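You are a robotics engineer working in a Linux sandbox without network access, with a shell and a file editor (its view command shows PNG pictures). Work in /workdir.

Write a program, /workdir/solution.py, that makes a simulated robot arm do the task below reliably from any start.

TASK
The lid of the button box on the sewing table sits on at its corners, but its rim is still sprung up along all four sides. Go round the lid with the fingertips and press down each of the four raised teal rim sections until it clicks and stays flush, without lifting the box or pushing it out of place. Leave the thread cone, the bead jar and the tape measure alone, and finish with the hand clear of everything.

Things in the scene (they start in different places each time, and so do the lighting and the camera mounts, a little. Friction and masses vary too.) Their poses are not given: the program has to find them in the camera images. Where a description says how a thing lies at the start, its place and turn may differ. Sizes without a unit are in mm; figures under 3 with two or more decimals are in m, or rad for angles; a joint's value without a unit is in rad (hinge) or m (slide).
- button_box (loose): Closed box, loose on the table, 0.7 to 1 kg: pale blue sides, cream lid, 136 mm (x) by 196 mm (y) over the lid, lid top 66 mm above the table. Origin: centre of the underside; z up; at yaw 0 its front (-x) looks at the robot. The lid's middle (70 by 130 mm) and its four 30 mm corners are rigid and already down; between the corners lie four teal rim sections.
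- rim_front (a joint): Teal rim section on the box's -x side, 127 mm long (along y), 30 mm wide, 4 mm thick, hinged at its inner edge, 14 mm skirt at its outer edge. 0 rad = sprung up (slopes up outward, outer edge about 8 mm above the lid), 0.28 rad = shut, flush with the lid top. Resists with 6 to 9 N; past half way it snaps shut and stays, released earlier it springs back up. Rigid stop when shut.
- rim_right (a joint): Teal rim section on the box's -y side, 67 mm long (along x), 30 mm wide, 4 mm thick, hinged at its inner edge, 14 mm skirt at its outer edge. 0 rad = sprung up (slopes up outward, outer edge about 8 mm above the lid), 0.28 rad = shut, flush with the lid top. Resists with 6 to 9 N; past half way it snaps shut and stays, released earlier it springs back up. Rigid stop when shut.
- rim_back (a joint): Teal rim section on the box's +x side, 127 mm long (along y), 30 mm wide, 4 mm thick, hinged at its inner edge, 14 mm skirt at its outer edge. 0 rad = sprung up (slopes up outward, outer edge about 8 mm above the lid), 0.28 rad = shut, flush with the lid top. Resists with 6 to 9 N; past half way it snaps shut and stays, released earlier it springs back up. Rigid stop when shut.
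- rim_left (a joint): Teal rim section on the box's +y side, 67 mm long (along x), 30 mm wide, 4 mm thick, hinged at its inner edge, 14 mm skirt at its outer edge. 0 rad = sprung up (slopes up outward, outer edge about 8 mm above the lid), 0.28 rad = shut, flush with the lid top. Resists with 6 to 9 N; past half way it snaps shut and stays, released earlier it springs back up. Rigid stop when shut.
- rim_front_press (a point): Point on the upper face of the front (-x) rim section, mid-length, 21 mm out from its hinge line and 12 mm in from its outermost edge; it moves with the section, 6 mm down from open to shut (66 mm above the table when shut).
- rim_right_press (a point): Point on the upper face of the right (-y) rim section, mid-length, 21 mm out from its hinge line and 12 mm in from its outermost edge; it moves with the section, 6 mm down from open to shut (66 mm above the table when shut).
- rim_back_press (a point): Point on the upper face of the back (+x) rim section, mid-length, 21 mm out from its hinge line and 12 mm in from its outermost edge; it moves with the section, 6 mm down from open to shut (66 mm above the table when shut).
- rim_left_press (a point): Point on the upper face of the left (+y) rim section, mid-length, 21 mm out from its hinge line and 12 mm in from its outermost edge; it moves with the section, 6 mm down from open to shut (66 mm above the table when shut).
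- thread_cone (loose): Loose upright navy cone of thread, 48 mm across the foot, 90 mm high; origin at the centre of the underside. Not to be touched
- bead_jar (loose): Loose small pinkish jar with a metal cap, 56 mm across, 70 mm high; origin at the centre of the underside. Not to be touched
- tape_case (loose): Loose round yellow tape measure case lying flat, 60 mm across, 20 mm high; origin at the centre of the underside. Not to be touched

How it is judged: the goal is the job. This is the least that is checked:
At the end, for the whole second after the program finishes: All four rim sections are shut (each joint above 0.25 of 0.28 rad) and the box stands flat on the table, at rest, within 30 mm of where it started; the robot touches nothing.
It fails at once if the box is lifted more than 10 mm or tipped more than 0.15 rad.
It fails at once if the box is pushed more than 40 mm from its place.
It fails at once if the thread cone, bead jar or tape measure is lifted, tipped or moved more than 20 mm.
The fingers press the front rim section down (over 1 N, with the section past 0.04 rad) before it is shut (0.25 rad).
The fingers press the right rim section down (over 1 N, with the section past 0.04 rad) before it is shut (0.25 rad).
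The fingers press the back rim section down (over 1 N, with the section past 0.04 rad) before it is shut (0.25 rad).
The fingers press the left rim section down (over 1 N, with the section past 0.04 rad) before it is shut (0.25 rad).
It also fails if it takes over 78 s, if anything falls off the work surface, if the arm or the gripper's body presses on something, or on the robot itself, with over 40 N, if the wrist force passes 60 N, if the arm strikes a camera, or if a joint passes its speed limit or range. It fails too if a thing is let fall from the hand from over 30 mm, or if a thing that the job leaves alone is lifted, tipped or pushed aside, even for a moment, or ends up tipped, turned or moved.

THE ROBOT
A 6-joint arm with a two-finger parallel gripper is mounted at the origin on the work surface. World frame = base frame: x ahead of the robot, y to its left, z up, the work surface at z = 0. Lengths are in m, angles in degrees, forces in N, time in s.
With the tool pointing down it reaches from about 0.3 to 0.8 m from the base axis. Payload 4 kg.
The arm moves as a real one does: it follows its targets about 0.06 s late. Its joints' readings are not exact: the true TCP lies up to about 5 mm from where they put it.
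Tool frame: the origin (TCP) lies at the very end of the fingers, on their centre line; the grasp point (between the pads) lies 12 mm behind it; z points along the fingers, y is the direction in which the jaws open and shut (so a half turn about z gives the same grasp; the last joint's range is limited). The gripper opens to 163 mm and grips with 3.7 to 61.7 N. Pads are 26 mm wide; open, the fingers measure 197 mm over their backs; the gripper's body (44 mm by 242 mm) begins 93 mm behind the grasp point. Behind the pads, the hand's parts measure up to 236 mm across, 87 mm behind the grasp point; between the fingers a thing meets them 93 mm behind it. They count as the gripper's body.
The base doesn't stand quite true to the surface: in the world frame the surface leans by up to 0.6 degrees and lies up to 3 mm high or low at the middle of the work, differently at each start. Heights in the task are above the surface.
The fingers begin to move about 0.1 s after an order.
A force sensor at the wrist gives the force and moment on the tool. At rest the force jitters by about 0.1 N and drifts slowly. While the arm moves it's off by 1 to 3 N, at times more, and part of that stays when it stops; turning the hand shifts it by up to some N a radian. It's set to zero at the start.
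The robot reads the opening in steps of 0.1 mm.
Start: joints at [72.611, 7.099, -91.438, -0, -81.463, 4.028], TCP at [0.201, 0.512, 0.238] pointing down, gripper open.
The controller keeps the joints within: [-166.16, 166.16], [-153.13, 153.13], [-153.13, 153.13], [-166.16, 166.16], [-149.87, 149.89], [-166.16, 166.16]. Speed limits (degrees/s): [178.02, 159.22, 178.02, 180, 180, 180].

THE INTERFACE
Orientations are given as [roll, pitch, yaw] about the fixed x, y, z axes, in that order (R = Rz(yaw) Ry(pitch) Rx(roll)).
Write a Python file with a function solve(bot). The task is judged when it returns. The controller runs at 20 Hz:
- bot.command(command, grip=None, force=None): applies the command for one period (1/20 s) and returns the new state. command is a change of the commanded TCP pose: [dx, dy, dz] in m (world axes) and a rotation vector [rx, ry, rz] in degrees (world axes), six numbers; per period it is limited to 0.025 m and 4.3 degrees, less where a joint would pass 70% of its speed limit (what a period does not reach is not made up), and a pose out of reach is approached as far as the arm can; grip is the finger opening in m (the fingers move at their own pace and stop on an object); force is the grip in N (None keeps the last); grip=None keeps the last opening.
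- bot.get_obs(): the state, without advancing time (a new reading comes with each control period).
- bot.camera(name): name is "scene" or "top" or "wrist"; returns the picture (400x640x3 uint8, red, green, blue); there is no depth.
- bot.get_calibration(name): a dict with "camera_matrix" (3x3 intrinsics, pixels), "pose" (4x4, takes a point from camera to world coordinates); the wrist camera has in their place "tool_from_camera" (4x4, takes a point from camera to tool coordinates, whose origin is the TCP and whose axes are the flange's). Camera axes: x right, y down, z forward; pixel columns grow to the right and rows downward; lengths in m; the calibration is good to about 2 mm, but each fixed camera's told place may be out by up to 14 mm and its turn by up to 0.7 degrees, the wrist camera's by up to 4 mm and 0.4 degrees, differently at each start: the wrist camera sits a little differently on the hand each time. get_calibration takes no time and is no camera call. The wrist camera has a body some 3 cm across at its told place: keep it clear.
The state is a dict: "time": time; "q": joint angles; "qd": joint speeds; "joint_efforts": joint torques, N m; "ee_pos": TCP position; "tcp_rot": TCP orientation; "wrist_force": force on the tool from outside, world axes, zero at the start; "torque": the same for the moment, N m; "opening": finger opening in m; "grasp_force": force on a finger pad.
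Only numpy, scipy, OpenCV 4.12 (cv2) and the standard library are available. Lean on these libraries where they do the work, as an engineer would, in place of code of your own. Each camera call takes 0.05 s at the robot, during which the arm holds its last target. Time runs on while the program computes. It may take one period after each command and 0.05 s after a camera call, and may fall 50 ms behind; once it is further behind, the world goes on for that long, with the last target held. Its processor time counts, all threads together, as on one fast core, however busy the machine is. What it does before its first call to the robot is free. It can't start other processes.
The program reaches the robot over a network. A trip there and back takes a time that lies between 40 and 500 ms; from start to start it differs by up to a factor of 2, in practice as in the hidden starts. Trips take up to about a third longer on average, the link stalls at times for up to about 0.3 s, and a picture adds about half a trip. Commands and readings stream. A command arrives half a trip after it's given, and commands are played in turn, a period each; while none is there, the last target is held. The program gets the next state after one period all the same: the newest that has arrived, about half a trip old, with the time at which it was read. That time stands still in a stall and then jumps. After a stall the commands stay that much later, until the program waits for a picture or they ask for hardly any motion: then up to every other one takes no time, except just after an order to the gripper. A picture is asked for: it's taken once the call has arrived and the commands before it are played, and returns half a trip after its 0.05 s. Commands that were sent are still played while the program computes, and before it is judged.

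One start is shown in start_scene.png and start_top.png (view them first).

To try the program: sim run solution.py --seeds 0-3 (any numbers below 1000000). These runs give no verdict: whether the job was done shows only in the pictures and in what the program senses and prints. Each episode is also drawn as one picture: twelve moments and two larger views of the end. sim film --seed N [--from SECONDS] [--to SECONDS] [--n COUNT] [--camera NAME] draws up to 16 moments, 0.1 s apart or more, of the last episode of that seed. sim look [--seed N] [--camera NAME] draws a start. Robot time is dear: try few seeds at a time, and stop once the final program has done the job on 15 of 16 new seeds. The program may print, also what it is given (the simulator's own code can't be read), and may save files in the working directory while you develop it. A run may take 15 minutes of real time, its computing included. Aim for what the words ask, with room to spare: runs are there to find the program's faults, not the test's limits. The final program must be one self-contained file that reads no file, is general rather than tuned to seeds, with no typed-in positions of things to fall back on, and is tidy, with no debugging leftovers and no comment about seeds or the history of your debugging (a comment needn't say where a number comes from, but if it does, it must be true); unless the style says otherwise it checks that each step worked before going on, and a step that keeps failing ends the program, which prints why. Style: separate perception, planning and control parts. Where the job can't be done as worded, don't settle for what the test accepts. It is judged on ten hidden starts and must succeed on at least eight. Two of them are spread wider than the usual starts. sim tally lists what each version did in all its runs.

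View /workdir/start_scene.png

View /workdir/start_top.png

```bash
cd /workdir; ls -la; sim --help; sim run --help; sim look --help; sim film --help; nproc
```

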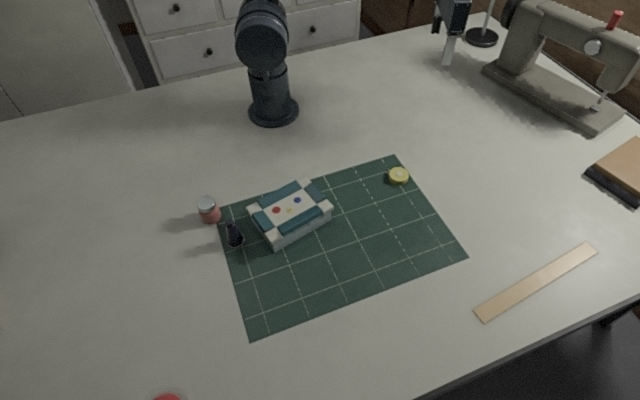

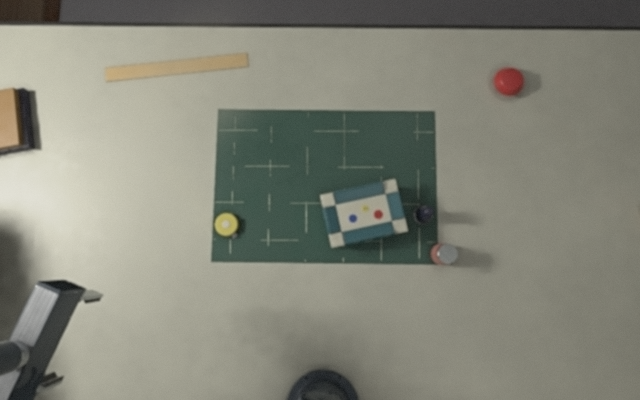

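```text
total 600
drwxr-xr-x  3 agent agent   4096 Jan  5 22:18 .
drwxr-xr-x 23 root  root    4096 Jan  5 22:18 ..
drwxr-xr-x  2 agent agent   4096 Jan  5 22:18 pics
-rw-r--r--  1 agent agent 316544 Jan  1  1970 start_scene.png
-rw-r--r--  1 agent agent 278646 Jan  1  1970 start_top.png
usage: sim [-h] {run,look,film,tally} ...

positional arguments:
  {run,look,film,tally}

options:
  -h, --help            show this help message and exit
usage: sim run [-h] [--seeds SEEDS] [--film] program

positional arguments:
  program

options:
  -h, --help     show this help message and exit
  --seeds SEEDS
  --film
usage: sim look [-h] [--seed SEED] [--camera CAMERA]

options:
  -h, --help       show this help message and exit
  --seed SEED
  --camera CAMERA
usage: sim film [-h] [--seed SEED] [--from START] [--to STOP] [--n N]
                [--camera CAMERA]

options:
  -h, --help       show this help message and exit
  --seed SEED
  --from START
  --to STOP
  --n N
  --camera CAMERA
4
```

```bash
cd /workdir; mkdir -p d; cat > grab.py <<'E'
import numpy as np, cv2, pickle, time,os
def solve(bot):
    o=bot.get_obs()
    d={n:(bot.camera(n),bot.get_calibration(n)) for n in ("scene","top","wrist")}
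    d['obs']=o
    key=int(abs(np.array(d['top'][1]['pose'])[0,3])*1e7)
    pickle.dump(d,open(f'd/s{key}.pkl','wb'))
    np.set_printoptions(precision=4,suppress=True)
    print(key,o,bot.get_obs()['time'])
    for n in ("scene","top","wrist"): print(n,{k:np.array(v) for k,v in d[n][1].items()})
E
sim run grab.py --seeds 0-1; for s in 2 3 4 5 6 7 8 9 10 11 12 13; do sim look --seed $s --camera top; done; ls pics d
```

```text
seed 0: ran (1.8 s)
  peaks (forces smoothed over 0.04 s; joint_speed as a share of its limit): {'wrist_N': 0.05, 'joint_speed': 0.0}
  printed:
    3398999 {'time': 0.0, 'q': array([ 72.6107,   7.1243, -91.5035,   0.0029, -81.4631,   4.0272]), 'qd': array([ 0.0326, -0.0328, -0.0723, -0.0149, -0.0932,  0.0036]), 'joint_efforts': array([  0.0219, -37.3862,  23.4964,  -0.9039,  -0.0166,   0.0203]), 'ee_pos': array([0.2007, 0.5115, 0.2377]), 'tcp_rot': array([179.9965,   0.0909,  68.5831]), 'wrist_force': array([0., 0., 0.]), 'torque': array([-0.    , -0.0005,  0.0003]), 'grasp_force': 0.0, 'opening': 0.163308} 0.4583
    scene {'camera_matrix': array([[394.923,   0.   , 324.201],
           [  0.   , 394.923, 198.741],
           [  0.   ,   0.   ,   1.   ]]), 'pose': array([[ 0.4048,  0.7428, -0.5332,  1.1038],
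           [ 0.9143, -0.3214,  0.2463, -0.271 ],
           [ 0.0116, -0.5873, -0.8093,  0.9554],
           [ 0.    ,  0.    ,  0.    ,  1.    ]])}
    top {'camera_matrix': array([[460.0819,   0.    , 322.2718],
           [  0.    , 460.0819, 201.1884],
           [  0.    ,   0.    ,   1.    ]]), 'pose': array([[-0.013 , -0.9837,  0.1795,  0.3399],
           [-0.9999,  0.0136,  0.002 , -0.023 ],
           [-0.0044, -0.1795, -0.9838,  1.2001],
           [ 0.    ,  0.    ,  0.    ,  1.    ]])}
    wrist {'camera_matrix': array([[312.4056,   0.    , 314.5318],
           [  0.    , 312.4056, 203.0785],
           [  0.    ,   0.    ,   1.    ]]), 'tool_from_camera': array([[-0.0006, -0.9665, -0.2567,  0.0767],
           [ 1.    , -0.0008,  0.0008, -0.0192],
           [-0.001 , -0.2567,  0.9665, -0.1732],
           [ 0.    ,  0.    ,  0.    ,  1.    ]])}
seed 1: ran (1.93 s)
  peaks (forces smoothed over 0.04 s; joint_speed as a share of its limit): {'wrist_N': 0.03, 'joint_speed': 0.0}
  printed:
    3223394 {'time': 0.0, 'q': array([ 72.6112,   7.1243, -91.5041,   0.0026, -81.4631,   4.0281]), 'qd': array([-0.0106,  0.0089, -0.0691,  0.0196,  0.0617,  0.0829]), 'joint_efforts': array([ -0.2021, -37.0683,  23.5684,  -0.9121,   0.0623,   0.0473]), 'ee_pos': array([0.2006, 0.5115, 0.2377]), 'tcp_rot': array([179.9962,   0.0915,  68.5828]), 'wrist_force': array([0., 0., 0.]), 'torque': array([0.0052, 0.0035, 0.002 ]), 'grasp_force': 0.0, 'opening': 0.163308} 0.575
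    scene {'camera_matrix': array([[394.923,   0.   , 324.201],
           [  0.   , 394.923, 198.741],
           [  0.   ,   0.   ,   1.   ]]), 'pose': array([[ 0.436 ,  0.7148, -0.5469,  1.1174],
           [ 0.8999, -0.342 ,  0.2704, -0.2843],
           [ 0.0062, -0.61  , -0.7923,  0.9035],
           [ 0.    ,  0.    ,  0.    ,  1.    ]])}
    top {'camera_matrix': array([[460.0819,   0.    , 322.2718],
           [  0.    , 460.0819, 201.1884],
           [  0.    ,   0.    ,   1.    ]]), 'pose': array([[-0.0196, -0.9834,  0.1805,  0.3223],
           [-0.9998,  0.021 ,  0.0054, -0.002 ],
           [-0.0091, -0.1803, -0.9836,  1.2138],
           [ 0.    ,  0.    ,  0.    ,  1.    ]])}
    wrist {'camera_matrix': array([[312.4056,   0.    , 314.5318],
           [  0.    , 312.4056, 203.0785],
           [  0.    ,   0.    ,   1.    ]]), 'tool_from_camera': array([[-0.0006, -0.9665, -0.2567,  0.0767],
           [ 1.    , -0.0008,  0.0008, -0.0192],
           [-0.001 , -0.2567,  0.9665, -0.1732],
           [ 0.    ,  0.    ,  0.    ,  1.    ]])}
2 run
picture: /workdir/pics/look_1.png
picture: /workdir/pics/look_2.png
picture: /workdir/pics/look_3.png
picture: /workdir/pics/look_4.png
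picture: /workdir/pics/look_5.png
picture: /workdir/pics/look_6.png
picture: /workdir/pics/look_7.png
picture: /workdir/pics/look_8.png
picture: /workdir/pics/look_9.png
picture: /workdir/pics/look_10.png
picture: /workdir/pics/look_11.png
picture: /workdir/pics/look_12.png
d:
s3223394.pkl
s3398999.pkl

pics:
look_1.png
look_10.png
look_11.png
look_12.png
look_2.png
look_3.png
look_4.png
look_5.png
look_6.png
look_7.png
look_8.png
look_9.png
```

```bash
cd /workdir; python3 -c "
import cv2,numpy as np
I=[cv2.imread(f'pics/look_{i}.png') for i in range(1,13)]
print(I[0].shape)
cv2.imwrite('m.png',np.vstack([np.hstack(I[i:i+3]) for i in range(0,12,3)]))"
```

View /workdir/m.png

```text
(400, 640, 3)
```

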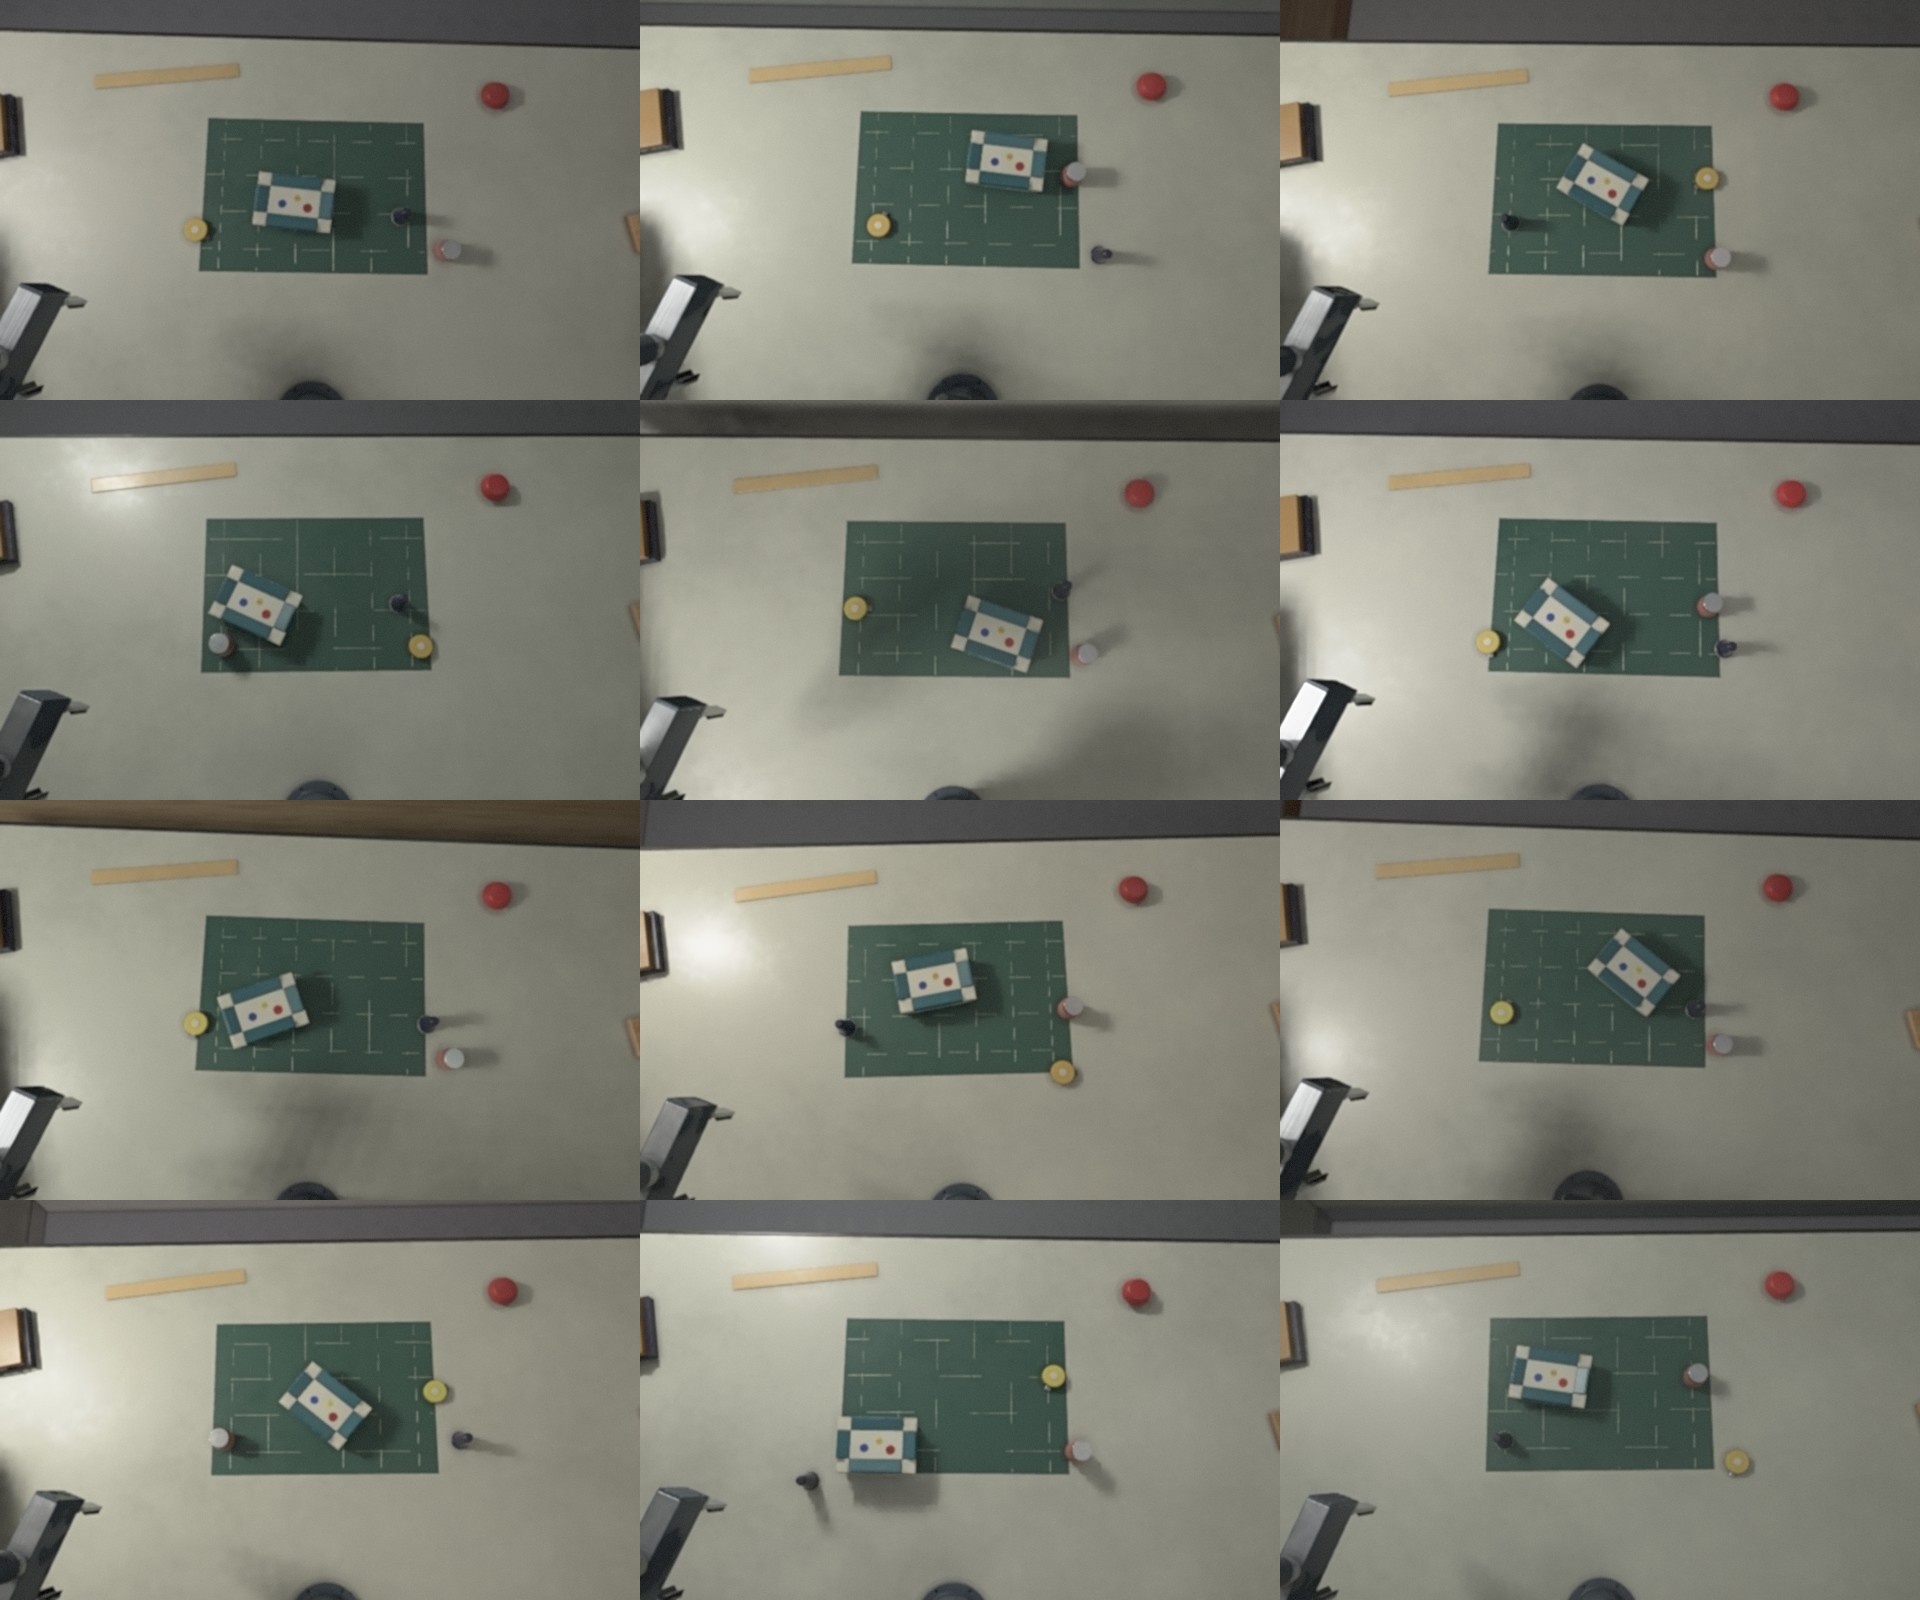

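```bash
cd /workdir; cat > ex1.py <<'E'
import numpy as np, cv2, pickle
from scipy.spatial.transform import Rotation as Rot
LID=0.066
def project(P,K,T):
    c=(P-T[:3,3])@T[:3,:3]
    return c[...,:2]/c[...,2:]*[K[0,0],K[1,1]]+K[:2,2]
def coarse(img,K,T):
    s=0.004
    u,v=np.meshgrid((np.arange(34)-16.5)*s,(np.arange(49)-24)*s,indexing='ij')
    tpl=((abs(u)<.036)==(abs(v)<.066)).astype(np.float32)
    tpl=cv2.GaussianBlur(tpl,(0,0),0.8)
    n=300;g=(np.arange(n)-(n-1)/2)*s
    X,Y=np.meshgrid(g+.55,g,indexing='ij')
    px=project(np.dstack([X,Y,0*X+LID]),K,T).astype(np.float32)
    plan=cv2.remap(img[...,0].astype(np.float32),px,None,cv2.INTER_LINEAR,borderMode=cv2.BORDER_REPLICATE)
    best=(-1,)
    for a in range(-90,90,4):
        M=cv2.getRotationMatrix2D(((n-1)/2,)*2,-a,1)
        r=cv2.matchTemplate(cv2.warpAffine(plan,M,(n,n)),tpl,cv2.TM_CCOEFF_NORMED)
        _,m,_,(c,rw)=cv2.minMaxLoc(r)
        if m>best[0]:
            cc,rr=cv2.invertAffineTransform(M)@[c+24,rw+16.5,1]
            best=(m,.55+(rr-(n-1)/2)*s,(cc-(n-1)/2)*s,a)
    return best
def solve(bot):
    cal=bot.get_calibration('top')
    sc,x,y,a=coarse(bot.camera('top'),np.array(cal['camera_matrix']),np.array(cal['pose']))
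    print(sc,x,y,a,bot.get_obs()['time'])
    def move(p,yaw):
        o=bot.get_obs()
        d=np.array(p)-o['ee_pos']
        r=(Rot.from_euler('xyz',[180,0,yaw],degrees=True)*Rot.from_euler('xyz',o['tcp_rot'],degrees=True).inv()).as_rotvec(degrees=True)
        n=int(max(np.linalg.norm(d)/.01,np.linalg.norm(r)/2,10))
        for w in np.diff((1-np.cos(np.linspace(0,np.pi,n+1)))/2): bot.command(np.r_[d,r]*w,grip=0,force=30)
        for i in range(20): o=bot.command(np.zeros(6))
        print(o['time'],o['ee_pos']-p,o['tcp_rot'],o['wrist_force'],o['opening'])
    R=Rot.from_euler('z',a,degrees=True).as_matrix()
    out=[]
    for off,yaw in (((-.06,-.019,.15),0),((-.085,-.019,.12),0),((0,-.06,.15),90),((0,.06,.15),-90),((-.056,0,.1),0)):
        move(np.array([x,y,0])+R@off,a+yaw)
        out.append((bot.camera('wrist'),bot.get_obs(),bot.camera('scene')))
    pickle.dump((out,bot.get_calibration('wrist'),(x,y,a)),open('d/ex1.pkl','wb'))
    move(np.array([x,y,0])+R@(-.054,0,.085),a)
    f0=bot.get_obs()['wrist_force'];z=.085
    for i in range(300):
        o=bot.command([0,0,-.0001,0,0,0]);z-=.0001
        f=o['wrist_force']-f0
        if i%2==0 and z<.08: print(f"{o['time']:.2f} {z*1e3:.1f} {o['ee_pos'][2]*1e3:.2f}",f.round(1))
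        if f[2]>15:break
    for i in range(12):
        o=bot.command(np.zeros(6));print(f"{o['time']:.2f} {z*1e3:.1f} {o['ee_pos'][2]*1e3:.2f}",(o['wrist_force']-f0).round(1))
    move(np.array([x,y,0])+R@(-.054,0,.1),a)
    move(np.array([x,y,0])+R@(-.06,-.019,.15),a)
    out.append((bot.camera('wrist'),bot.get_obs(),bot.camera('scene')))
    pickle.dump((out,bot.get_calibration('wrist'),(x,y,a)),open('d/ex1.pkl','wb'))
E
python3 -c "
from ex1 import *
import glob
d=pickle.load(open('d/s3398999.pkl','rb'));c=d['top'][1]
print(coarse(d['top'][0],np.array(c['camera_matrix']),np.array(c['pose'])))
for i in range(1,13): print(coarse(cv2.imread(f'pics/look_{i}.png')[...,::-1],np.array(c['camera_matrix']),np.array(c['pose'])))
"
```

```text
(0.9483047127723694, np.float64(0.48833793271544623), np.float64(-0.003128810987445377), -22)
(0.9423988461494446, np.float64(0.5472702480004367), np.float64(0.050562322474555006), -6)
(0.9406675696372986, np.float64(0.6523202691194839), np.float64(-0.13380045787409103), -10)
(0.9351142644882202, np.float64(0.5925692193816532), np.float64(-0.02226794919243105), -30)
(0.9311538934707642, np.float64(0.5422750777490402), np.float64(0.14840594858770534), -26)
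(0.9386863112449646, np.float64(0.5584496733141837), np.float64(0.731407275750579), 46)
(0.9501079320907593, np.float64(0.49597285492795135), np.float64(0.08028117833816226), -38)
(0.951164960861206, np.float64(0.52884892105716), np.float64(0.12981768700586907), 18)
(0.9311424493789673, np.float64(0.6017952417187215), np.float64(0.05178081628652865), 10)
(0.9363144040107727, np.float64(0.621779983291957), np.float64(-0.09961743822547527), -42)
(0.9149761199951172, np.float64(0.537834241769084), np.float64(-0.028565614410806916), -38)
(0.9824129939079285, np.float64(0.5445565059050038), np.float64(0.717020479743806), 46)
(0.869718611240387, np.float64(0.6138220260972351), np.float64(0.10856679503809562), -10)
```

```bash
cd /workdir; python3 - <<'E'
s=open('ex1.py').read()
s=s.replace("""        r=cv2.matchTemplate(cv2.warpAffine(plan,M,(n,n)),tpl,cv2.TM_CCOEFF_NORMED)
""","""        w=cv2.warpAffine(plan,M,(n,n))
        r=cv2.matchTemplate(w,tpl,cv2.TM_CCOEFF_NORMED)
        r[cv2.matchTemplate(w,tpl,cv2.TM_CCOEFF)/(tpl.var()*tpl.size)<20]=0
""")
open('ex1.py','w').write(s)
E
python3 -c "
from ex1 import *
d=pickle.load(open('d/s3398999.pkl','rb'));c=d['top'][1]
for i in (5,11,12): print(coarse(cv2.imread(f'pics/look_{i}.png')[...,::-1],np.array(c['camera_matrix']),np.array(c['pose'])))
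"; sim run ex1.py --seeds 13; python3 -c "
import pickle,cv2,numpy as np
o=pickle.load(open('d/ex1.pkl','rb'))[0]
I=[a[0][...,::-1] for a in o]
cv2.imwrite('m.png',np.vstack([np.hstack(I[:3]),np.hstack(I[3:])]))"
```

View /workdir/m.png

```text
(0.9361628293991089, np.float64(0.46541314592658933), np.float64(-0.10500030532319181), -18)
(0.9500482082366943, np.float64(0.4407015684392601), np.float64(0.19393259875111835), -2)
(0.869718611240387, np.float64(0.6138220260972351), np.float64(0.10856679503809562), -10)
seed 13: ran (36.45 s, 0.1 s of it while the program computed)
  peaks (forces smoothed over 0.04 s; joint_speed as a share of its limit): {'wrist_N': 18.63, 'joint_speed': 0.38}
  printed:
    0.8772166967391968 0.6140503513491926 0.1328967738210564 -10 0.2167
    3.8167 [0.00021752 0.00037688 0.00083753] [-1.79987229e+02 -8.69671206e-02 -1.00245589e+01] [1.34791393 1.14751898 0.29425668] 0.000496
    5.6417 [-8.67361354e-05  4.10675476e-04 -5.80265693e-06] [-1.79998416e+02 -9.41381100e-03 -9.94939869e+00] [1.19587004 1.06516429 0.18033594] 0.000496
    9.15 [-7.46942616e-06 -9.90579617e-05 -1.49675403e-04] [-1.79984003e+02 -1.14135192e-02  7.99624665e+01] [ 0.45085865 -0.12519901  0.01278521] 0.000496
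    14.8917 [ 3.58154818e-05 -2.04116369e-04  6.98334619e-05] [ 1.79982317e+02  8.33170518e-03 -9.99944986e+01] [ 2.67200519e+00 -2.43342558e-03 -1.94344867e-01] 0.000496
    18.4167 [-3.39080059e-05  1.05839292e-04  5.92406285e-05] [-1.79992115e+02  1.75556399e-02 -1.00019485e+01] [1.3184109  1.03570364 0.24159525] 0.000496
    20.2 [-3.10768021e-04 -9.21441006e-05 -3.14437314e-04] [ 1.79996125e+02  3.68373132e-02 -1.00134942e+01] [ 1.44888527  1.07155029 -0.05616122] 0.000496
    22.77 79.9 80.19 [0.2 0.1 0.2]
    22.86 79.7 80.01 [0.2 0.2 0.4]
    22.96 79.5 79.81 [0.2 0.3 0.1]
    23.06 79.3 79.61 [ 0.2  0.1 -0. ]
    23.07 79.1 79.60 [ 0.4  0.4 -0.1]
    23.26 78.9 79.26 [-0.1  0.1 -0. ]
    23.36 78.7 79.20 [ 0.   0.2 -0.2]
    23.46 78.5 78.84 [ 0.  -0.2 -0. ]
    23.56 78.3 78.49 [-0.2  0.3  0.2]
    23.67 78.1 78.31 [-0.1 -0.2  0. ]
    23.71 77.9 78.25 [ 0.1 -0.2  0.2]
    23.71 77.7 78.25 [ 0.1 -0.2  0.2]
    23.95 77.5 77.95 [-0.2  0.   0.2]
    24.07 77.3 77.85 [ 0.1  0.  -0.1]
    24.16 77.1 77.40 [-0.7  0.3 -0. ]
    24.26 76.9 77.03 [-0.2  0.1 -0.2]
    24.36 76.7 76.88 [-0.   0.1 -0. ]
    24.46 76.5 76.77 [-0.2  0.1  0.1]
    24.57 76.3 76.56 [-0.1 -0.2  0.1]
    24.67 76.1 76.34 [-0.  -0.  -0.3]
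    24.77 75.9 76.14 [-0.3  0.  -0. ]
    24.86 75.7 75.96 [-0.4 -0.   0.1]
    24.96 75.5 75.76 [-0.2  0.3 -0. ]
    25.06 75.3 75.56 [-0.2  0.1 -0.1]
    25.16 75.1 75.36 [-0.3 -0.   0.1]
    25.27 74.9 75.14 [-0.2  0.1  0.2]
    25.37 74.7 74.94 [-0.4  0.  -0. ]
    25.46 74.5 74.76 [ 0.1 -0.1  0. ]
    25.56 74.3 74.56 [-0.2 -0.2 -0. ]
    25.65 74.1 74.37 [ 0.1 -0.5  0.1]
    25.76 73.9 74.16 [-0.1 -0.1  0.4]
    25.87 73.7 73.94 [0.  0.1 0.5]
    25.96 73.5 73.76 [-0.2  0.1  0.4]
    26.07 73.3 73.57 [-0.2 -0.1  0.2]
    26.16 73.1 73.38 [-0.   0.4 -0. ]
    26.26 72.9 73.18 [-0.2  0.2  0.2]
    26.36 72.7 72.98 [-0.3  0.   0.3]
    26.46 72.5 72.77 [-0.1  0.2  0.4]
    26.56 72.3 72.58 [0.3 0.1 0.4]
    26.66 72.1 72.38 [-0.2  0.1  0.2]
    26.75 71.9 72.19 [-0.2 -0.2  0.2]
    26.86 71.7 71.98 [-0.7  0.2  0. ]
    26.89 71.5 71.91 [-0.3  0.2  0.2]
    27.06 71.3 71.58 [-0.3  0.1  0.3]
    27.17 71.1 71.45 [-0.2  0.1  0.7]
    27.27 70.9 71.14 [ 0.  -0.   0.1]
    27.37 70.7 70.89 [-0.1  0.1  0.3]
    27.47 70.5 70.73 [-0.1  0.1  0.2]
    27.55 70.3 70.58 [-0.  -0.   0.4]
    27.66 70.1 70.37 [0.  0.1 0.3]
    27.76 69.9 70.16 [-0.2  0.3  0.4]
    27.87 69.7 69.94 [-0.4 -0.1  0.2]
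    27.96 69.5 69.76 [0.1 0.2 0.3]
    28.07 69.3 69.56 [-0.1  0.5  0.7]
    28.16 69.1 69.48 [-0.8 -0.   2.3]
    28.25 68.9 69.42 [-1.   0.1  3.6]
    28.36 68.7 69.33 [-2.  -0.3  5.6]
    28.46 68.5 69.25 [-2.7 -0.3  7.5]
    28.56 68.3 69.21 [-3.4 -0.1  8.9]
    28.67 68.1 69.16 [-3.7 -0.2 10.4]
    28.76 67.9 69.08 [-4.4 -0.2 10.3]
    28.87 67.7 68.75 [-4.5  1.4  9.4]
    28.96 67.5 68.36 [-3.6  1.   7.2]
    29.05 67.3 67.91 [-2.7  0.9  5. ]
    29.16 67.1 67.36 [-1.1 -0.   1.5]
    29.27 66.9 66.88 [-0.  -0.  -0.1]
    29.37 66.7 66.68 [ 0.1 -0.1 -0.2]
    29.46 66.5 66.62 [-0.1  0.1  0.1]
    29.57 66.3 66.55 [ 0.2 -0.  -0.1]
    29.66 66.1 66.44 [ 0.  -0.1 -0.4]
    29.76 65.9 66.18 [-0.1  0.3  0.3]
    29.86 65.7 65.87 [-0.1  0.1  0.1]
    29.97 65.5 65.68 [-0.1  0.2  0.1]
    30.06 65.3 65.54 [-0.2 -0.  -0.1]
    30.17 65.1 65.34 [-0.2 -0.1 -0.2]
    30.26 64.9 65.15 [ 0.1 -0.1 -0. ]
    30.37 64.7 64.94 [ 0.1 -0.1 -0.1]
    30.46 64.5 64.76 [-0.1 -0.3  0.2]
    30.57 64.3 64.67 [-0.1 -1.9  2.6]
    30.66 64.1 64.64 [-0.7 -2.4  4.2]
    30.77 63.9 64.59 [-1.7 -2.7  7.3]
    30.86 63.7 64.57 [-2.3 -1.8  8.4]
    30.97 63.5 64.55 [-3.4 -1.8 10.7]
    31.06 63.3 64.54 [-3.8 -1.5 12.6]
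    31.16 63.1 64.53 [-4.2 -1.8 14.6]
    31.27 63.0 64.52 [-5.1 -2.  16.6]
    31.31 63.0 64.51 [-5.4 -2.  17.4]
    31.36 63.0 64.50 [-5.6 -2.2 17.6]
    31.42 63.0 64.50 [-5.3 -2.  17.7]
    31.46 63.0 64.51 [-5.5 -2.2 17.7]
    31.51 63.0 64.51 [-5.4 -1.9 18.1]
    31.57 63.0 64.52 [-5.5 -2.  17.7]
    31.61 63.0 64.51 [-5.6 -2.1 17.8]
    31.67 63.0 64.51 [-5.4 -2.1 17.7]
    31.72 63.0 64.50 [-5.5 -2.2 17.6]
    31.77 63.0 64.51 [-5.3 -1.9 17.7]
    31.81 63.0 64.51 [-5.5 -2.1 17.9]
    33.3083 [ 0.00048811  0.00019361 -0.00100087] [-1.79978889e+02 -7.08549123e-02 -9.98169790e+00] [1.26486301 1.30351554 0.06077211] 0.000496
    34.8167 [-0.00059053 -0.00040595 -0.00086322] [ 1.79968967e+02  9.22058864e-02 -1.00386368e+01] [1.19745697 1.38997156 0.09174326] 0.000496
seed 13 drawn, picture: /workdir/pics/film_3_13.png
1 run
```

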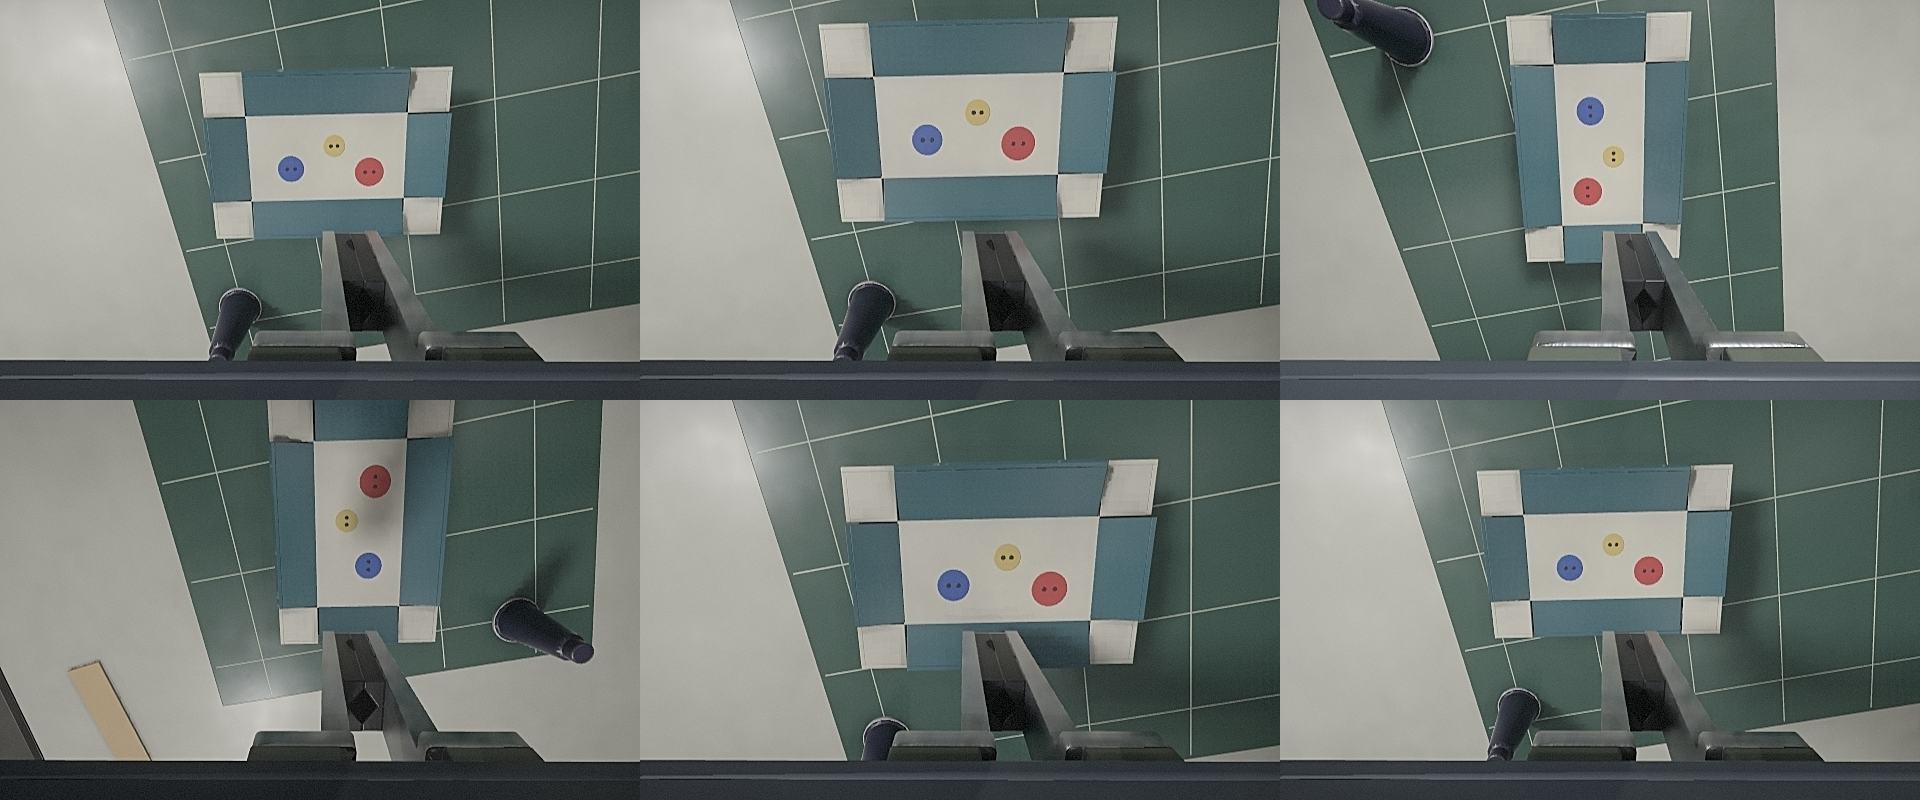

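```bash
cd /workdir; cat > solution.py <<'E'
"""Press the four sprung rim sections of the button box shut with the closed fingertips.

The top camera finds the lid roughly and two wrist views fix it closely. Each
section is then pressed by feel: resistance, click, rigid stop, no spring-back.
Lengths are in m, angles in rad and forces in N unless a name says otherwise.
"""
from collections import namedtuple

import cv2
import numpy as np
from scipy.ndimage import map_coordinates
from scipy.optimize import least_squares
from scipy.spatial.transform import Rotation

LID_HEIGHT = 0.066
LID_HALF = np.array([0.068, 0.098])
MIDDLE_HALF = np.array([0.035, 0.065])      # its edges are the hinge lines
RIM_RISE = 0.008
RIMS = {"front": (-1, 0), "right": (0, -1), "back": (1, 0), "left": (0, 1)}

Lid = namedtuple("Lid", "x y z yaw")        # centre of the lid's top face
View = namedtuple("View", "image intrinsics pose")


class StepFailed(Exception):
    """A step of the job did not work; the message says why."""


def rot2(angle):
    c, s = np.cos(angle), np.sin(angle)
    return np.array([[c, -s], [s, c]])


def lid_to_world(lid, points):
    """World positions of (..., 2) points given in the plane of the lid's top."""
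    xy = np.asarray(points) @ rot2(lid.yaw).T + [lid.x, lid.y]
    return np.concatenate([xy, np.full(xy.shape[:-1] + (1,), lid.z)], axis=-1)


# ------------------------------------------------------------------ perception

def project(view, points):
    cam = (points - view.pose[:3, 3]) @ view.pose[:3, :3]
    return (cam @ view.intrinsics.T)[..., :2] / cam[..., 2:]


def sample_red(view, points):
    """Red level (cream is high, teal is low) at world points; NaN outside the picture."""
    px = project(view, points)
    red = cv2.GaussianBlur(view.image[..., 0].astype(np.float32), (0, 0), 0.7)
    return map_coordinates(red, [px[..., 1], px[..., 0]], order=1, cval=np.nan)


def match_lid(view, centre, span, yaws, cell):
    """Search a square of the lid's plane for the pattern of cream middle and corners."""
    min_score, min_contrast = 0.6, 15.0

    def grid(rows, cols):
        axes = [(np.arange(n) - (n - 1) / 2) * cell for n in (rows, cols)]
        return np.stack(np.meshgrid(*axes, indexing="ij"), axis=-1)

    inside = np.abs(grid(*np.round(2 * LID_HALF / cell).astype(int))) < MIDDLE_HALF
    template = (inside[..., 0] == inside[..., 1]).astype(np.float32)
    template = cv2.GaussianBlur(template, (0, 0), 0.8)
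    size = int(span / cell)
    area = grid(size, size)
    best_score, best = 0.0, None
    for yaw in yaws:
        frame = Lid(*centre, LID_HEIGHT, yaw)
        plan = np.nan_to_num(sample_red(view, lid_to_world(frame, area)))
        scores = cv2.matchTemplate(plan, template, cv2.TM_CCOEFF_NORMED)
        contrast = cv2.matchTemplate(plan, template, cv2.TM_CCOEFF)
        scores[contrast < min_contrast * template.var() * template.size] = 0
        _, score, _, (col, row) = cv2.minMaxLoc(scores)
        if score > best_score:
            offset = area[row, col] + (np.array(template.shape) - 1) / 2 * cell
            best_score, best = score, Lid(*lid_to_world(frame, offset), yaw)
    if best_score < min_score:
        raise StepFailed(f"no lid pattern in the picture (best match {best_score:.2f})")
    return best


def find_hinge_edges(view, lid, reach):
    """Pixels on the border of the cream middle, each with its side's outward normal."""
    steps = np.linspace(-reach, reach, 61)
    pixels, normals = [], []
    for name, side in RIMS.items():
        normal = np.array(side, float)
        along = np.linspace(-0.85, 0.85, 24)[:, None] * np.abs(normal[::-1])
        border = (normal + along) * MIDDLE_HALF
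        red = sample_red(view, lid_to_world(lid, border[:, None] + steps[:, None] * normal))
        fall = np.nan_to_num(red[:, :-6] - red[:, 6:])
        clear = (fall.max(axis=1) > 3) & (red[:, 0] > 1.05 * red[:, -1])
        if clear.sum() < 6:
            raise StepFailed(f"the {name} hinge line is not visible")
        edge = border + steps[3:-3][fall.argmax(axis=1), None] * normal
        pixels.append(project(view, lid_to_world(lid, edge[clear])))
        normals.append(np.tile(normal, (clear.sum(), 1)))
    return np.vstack(pixels), np.vstack(normals)


def hinge_misfit(pose, origin, rays, normals):
    """Distances from the hinge lines at which viewing rays meet a lid at this pose."""
    hits = origin + rays * (pose[2] - origin[2]) / rays[:, 2:]
    local = (hits[:, :2] - pose[:2]) @ rot2(pose[3])
    return (local * normals).sum(axis=1) - np.abs(normals) @ MIDDLE_HALF


def find_lid(view):
    """Rough lid pose from a fixed camera, searching all the surface ahead of the robot."""
    return match_lid(view, (0.5, 0.0), 1.3, np.radians(np.arange(-90, 90, 5)), 0.004)


def measure_lid(view, guess):
    """Close lid pose, height included, from a wrist view."""
    yaws = guess.yaw + np.radians(np.arange(-8, 9, 2))
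    lid = match_lid(view, guess[:2], 0.32, yaws, 0.002)
    for reach in (0.007, 0.004):
        pixels, normals = find_hinge_edges(view, lid, reach)
        rays = np.c_[pixels, np.ones(len(pixels))] @ np.linalg.inv(view.intrinsics).T
        fit = least_squares(hinge_misfit, lid, loss="soft_l1", f_scale=0.0003, x_scale="jac",
                            args=(view.pose[:3, 3], rays @ view.pose[:3, :3].T, normals))
        lid = Lid(*fit.x)
    misfit = np.percentile(np.abs(fit.fun), 75)
    if misfit > 0.0015 or abs(lid.z - LID_HEIGHT) > 0.02:
        raise StepFailed(f"poor lid fit (misfit {misfit * 1e3:.1f} mm, "
                         f"height {lid.z * 1e3:.0f} mm)")
    return lid


def fuse_lids(lids, hand_yaws):
    """Combine views, cancelling the camera's mounting error, which turns with the hand."""
    system = np.vstack([np.c_[np.eye(2), rot2(yaw)] for yaw in hand_yaws])
    poses = np.array(lids)
    x, y, *mounting = np.linalg.lstsq(system, poses[:, :2].ravel(), rcond=None)[0]
    if np.linalg.norm(mounting) > 0.015 or np.ptp(poses[:, 3]) > 0.05:
        raise StepFailed("the wrist views disagree about where the lid is")
    return Lid(x, y, *poses[:, 2:].mean(axis=0))


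Stroke = namedtuple("Stroke", "touch_z clicked stop_z")


def read_stroke(heights, forces):
    """Find first touch, click and rigid stop in a downward stroke; None where not yet felt."""
    touch_force, stop_force, blocked_force = 2.0, 4.0, 18.0
    forces = np.array(forces)
    touching = np.flatnonzero((forces[:-1] > touch_force) & (forces[1:] > touch_force))
    if not len(touching):
        return Stroke(None, False, None)
    felt = forces[touching[0]:]
    peak = np.maximum.accumulate(felt)
    given_way = np.flatnonzero((felt < 0.5 * peak) & (peak - felt > touch_force))
    clicked = len(given_way) > 0
    limit = felt[given_way[0]:].min() + stop_force if clicked else blocked_force
    return Stroke(heights[touching[0]], clicked, heights[-1] if felt[-1] > limit else None)


# -------------------------------------------------------------------- planning

VIEW_HEIGHT = 0.19          # fingertips, well above everything near the box
VIEW_OFFSET = np.array([-0.06, -0.015])     # puts the lid mid-picture, clear of the fingers
PRESS_FROM_HINGE = 0.018    # keeps the fingertips on the rim and inside the lid's outline
HOP_HEIGHT = 0.035          # above the lid between sections, higher than the thread cone
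SEEN_MARGIN = 0.008         # allowance on a lid height from the camera
FELT_MARGIN = 0.003         # allowance on a lid height felt at the previous section


def plan_hand_yaws(lid):
    """Two yaws square to the box, a quarter turn apart, within the last joint's range."""
    quarter = np.pi / 2
    bearing = np.arctan2(lid.y, lid.x)
    yaw = lid.yaw + quarter * np.round((bearing - lid.yaw) / quarter)
    return yaw + quarter, yaw


def plan_view(lid, hand_yaw):
    return np.r_[lid[:2] + rot2(hand_yaw) @ VIEW_OFFSET, VIEW_HEIGHT]


def plan_press(lid, name):
    """Where the fingertips stand when they hold the named section flush."""
    return lid_to_world(lid, np.array(RIMS[name]) * (MIDDLE_HALF + PRESS_FROM_HINGE))


def plan_lead(point):
    """How far the target may run ahead of the newest reading while pressing.

    The arm yields like a spring, stiffer near its base, so this bounds the force
    on a rigid obstacle however late the readings are.
    """
    force_bound = 28.0
    stiffness = 11000.0 * (0.57 / np.hypot(*point[:2])) ** 1.5
    return force_bound / stiffness


# --------------------------------------------------------------------- control

PERIOD = 0.05
TRAVEL_SPEED, TURN_SPEED = 0.2, 0.85        # means over a move
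PRESS_SPEED, CREEP_SPEED = 0.005, 0.002


class Arm:
    """Absolute moves, pictures and guarded strokes on top of the relative commands."""

    def __init__(self, bot):
        self.bot = bot
        self.state = bot.get_obs()
        self.target = np.array(self.state["ee_pos"], float)
        self.rotation = Rotation.from_euler("xyz", self.state["tcp_rot"], degrees=True)

    def step(self, shift=(0, 0, 0), turn=(0, 0, 0), **gripper):
        self.state = self.bot.command(np.r_[shift, np.degrees(turn)], **gripper)
        self.target = self.target + shift
        self.rotation = Rotation.from_rotvec(turn) * self.rotation

    def close_fingers(self):
        self.step(grip=0.0, force=30.0)

    def move(self, position, yaw=None):
        """Send a smooth straight move; does not wait for the arm to arrive."""
        shift, turn = position - self.target, np.zeros(3)
        if yaw is not None:
            turn = (Rotation.from_euler("xyz", [np.pi, 0, yaw]) * self.rotation.inv()).as_rotvec()
        length = np.linalg.norm(shift)
        duration = max(length / TRAVEL_SPEED, np.linalg.norm(turn) / TURN_SPEED,
                       2.6 * np.sqrt(length), 2 * PERIOD)
        phase = np.linspace(0, np.pi, int(np.ceil(duration / PERIOD)) + 1)
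        for share in np.diff(-np.cos(phase) / 2):
            self.step(shift * share, turn * share)

    def move_to_height(self, z):
        self.move(np.r_[self.target[:2], z])

    def settle(self):
        """Wait until the readings show the arm at rest on target; return the upward force."""
        resting = {}
        for _ in range(round(4.0 / PERIOD)):
            self.step()
            state = self.state
            if (np.linalg.norm(state["ee_pos"] - self.target) < 0.0025
                    and np.abs(state["qd"]).max() < 0.6):
                resting[state["time"]] = state["wrist_force"][2]
            else:
                resting = {}
            if len(resting) >= 4:
                return np.median(list(resting.values()))
        raise StepFailed(f"the arm did not come to rest at {self.target.round(3)}")

    def look(self, camera):
        image = self.bot.camera(camera)
        self.state = self.bot.get_obs()
        calibration = self.bot.get_calibration(camera)
        if camera == "wrist":
            tool = np.eye(4)
            tool[:3, :3] = Rotation.from_euler(
                "xyz", self.state["tcp_rot"], degrees=True).as_matrix()
            tool[:3, 3] = self.state["ee_pos"]
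            pose = tool @ np.array(calibration["tool_from_camera"])
        else:
            pose = np.array(calibration["pose"])
        return View(image, np.array(calibration["camera_matrix"]), pose)

    def stroke_down(self, floor, lead, free_force, deadline):
        """Descend until something rigid is felt, the floor is reached or time is up."""
        heights, forces = [], []
        stroke = Stroke(None, False, None)
        while (stroke.stop_z is None and self.state["ee_pos"][2] > floor
               and self.state["time"] < deadline):
            near_stop = (stroke.touch_z is not None
                         and self.target[2] < stroke.touch_z - 0.6 * RIM_RISE)
            speed = CREEP_SPEED if near_stop else PRESS_SPEED
            room = self.target[2] - (self.state["ee_pos"][2] - lead)
            last_time = self.state["time"]
            self.step((0, 0, -np.clip(room, 0, speed * PERIOD)))
            if self.state["time"] > last_time:
                heights.append(self.state["ee_pos"][2])
                forces.append(self.state["wrist_force"][2] - free_force)
                stroke = read_stroke(heights, forces)
        return stroke


# --------------------------------------------------------------------- the job

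TRIES = 3
STROKE_TIME = 15.0
LAST_PRESS_TIME = 72.0      # leaves time to withdraw within the 78 s allowed


def with_retries(what, action):
    """Return action(attempt), trying again when it fails."""
    for attempt in range(TRIES):
        try:
            return action(attempt)
        except StepFailed as failure:
            reason = str(failure)
            print(f"{what}, try {attempt + 1}: {reason}")
    raise StepFailed(f"{what} failed {TRIES} times: {reason}")


def locate_lid(arm, attempt):
    rough = find_lid(arm.look("scene" if attempt == 1 else "top"))
    yaws = plan_hand_yaws(rough)
    lids = []
    for yaw in yaws:
        arm.move(plan_view(rough, yaw) + [0, 0, 0.03 * attempt], yaw)
        arm.settle()
        lids.append(measure_lid(arm.look("wrist"), rough))
    return fuse_lids(lids, yaws)


def ensure_fingers_closed(arm):
    for _ in range(round(2.0 / PERIOD)):
        if arm.state["opening"] < 0.003:
            return
        arm.close_fingers()
    raise StepFailed("the fingers are still open")


class RimPress:
    """The pressing of one section; remembers a click from one try to the next."""

    def __init__(self, arm, point, margin):
        self.arm, self.point, self.margin = arm, point, margin
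        self.clicked = False

    def run(self, attempt):
        """Press, check that the section is shut, and return the height of its top."""
        arm, point = self.arm, self.point
        if arm.state["time"] > LAST_PRESS_TIME - 4.0:
            raise StepFailed("out of time")
        margin = self.margin + 0.003 * attempt
        arm.move(point + [0, 0, HOP_HEIGHT])
        try:
            arm.move_to_height(point[2] + RIM_RISE + margin)
            free_force = arm.settle()
            deadline = min(arm.state["time"] + STROKE_TIME, LAST_PRESS_TIME)
            stroke = arm.stroke_down(point[2] - margin, plan_lead(point), free_force, deadline)
            self.clicked |= stroke.clicked
            if stroke.stop_z is None:
                raise StepFailed("no rigid stop was felt")
            if not self.clicked:
                raise StepFailed("the fingers were stopped without a click")
            if stroke.stop_z > point[2] + margin:
                raise StepFailed("the section stopped above the lid's top")
            arm.move_to_height(stroke.stop_z + 0.5 * RIM_RISE)
            if arm.settle() - free_force > 2.5:
                raise StepFailed("the section sprang back against the fingers")
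            return stroke.stop_z
        finally:
            arm.move_to_height(point[2] + HOP_HEIGHT)


def shut_rims(arm):
    arm.close_fingers()
    lid = with_retries("finding the lid", lambda attempt: locate_lid(arm, attempt))
    with_retries("closing the fingers", lambda _: ensure_fingers_closed(arm))
    margin = SEEN_MARGIN
    for name in RIMS:
        press = RimPress(arm, plan_press(lid, name), margin)
        flush_z = with_retries(f"pressing the {name} section", press.run)
        print(f"{name} section clicked and stays shut")
        lid, margin = lid._replace(z=flush_z), FELT_MARGIN


def solve(bot):
    arm = Arm(bot)
    try:
        try:
            shut_rims(arm)
        finally:
            arm.move_to_height(max(arm.target[2], VIEW_HEIGHT))
        arm.settle()
        print("done: all four sections are shut and the hand is clear")
    except StepFailed as failure:
        print(f"stopped: {failure}")
E
cat > off.py <<'E'
from solution import *
import pickle,time
np.set_printoptions(precision=4,suppress=True)
o,c,(x,y,a)=pickle.load(open('d/ex1.pkl','rb'))
L=[];Y=[]
for im,s,_ in o:
    T=np.eye(4);T[:3,:3]=Rotation.from_euler('xyz',s['tcp_rot'],degrees=True).as_matrix();T[:3,3]=s['ee_pos']
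    t=time.process_time();l=measure_lid(View(im,np.array(c['camera_matrix']),T@c['tool_from_camera']),Lid(x,y,.066,np.radians(a)));print(np.array(l),time.process_time()-t)
    L.append(l);Y.append(np.radians(s['tcp_rot'][2]))
for ij in ((0,2),(0,3),(2,3)): print(np.array(fuse_lids([L[i] for i in ij],[Y[i] for i in ij])))
for f in ('d/s3398999.pkl','d/s3223394.pkl'):
  d=pickle.load(open(f,'rb'))
  for n in ('top','scene'):
    t=time.process_time();print(np.array(find_lid(View(d[n][0],np.array(d[n][1]['camera_matrix']),np.array(d[n][1]['pose'])))),time.process_time()-t)
E
python3 off.py
```

```text
[ 0.5992  0.1256  0.0643 -0.1517] 0.07783637999999993
[ 0.5992  0.1257  0.0643 -0.1525] 0.083702049
[ 0.5992  0.1292  0.0649 -0.1511] 0.07008191400000019
[ 0.5959  0.1254  0.0648 -0.1505] 0.08126138999999988
[ 0.5992  0.1255  0.0645 -0.1522] 0.07570319999999997
[ 0.5994  0.1257  0.0644 -0.1522] 0.06571990399999983
[ 0.5974  0.1274  0.0646 -0.1514]
[ 0.5975  0.1271  0.0645 -0.1511]
[ 0.5976  0.1273  0.0648 -0.1508]
[ 0.4876 -0.003   0.066  -0.4363] 0.48962904000000007
[ 0.4564  0.0031  0.066  -0.3491] 0.47539392599999997
[0.5414 0.2212 0.066  1.1345] 0.48182546499999956
[0.5597 0.2038 0.066  1.1345] 0.50199426
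```

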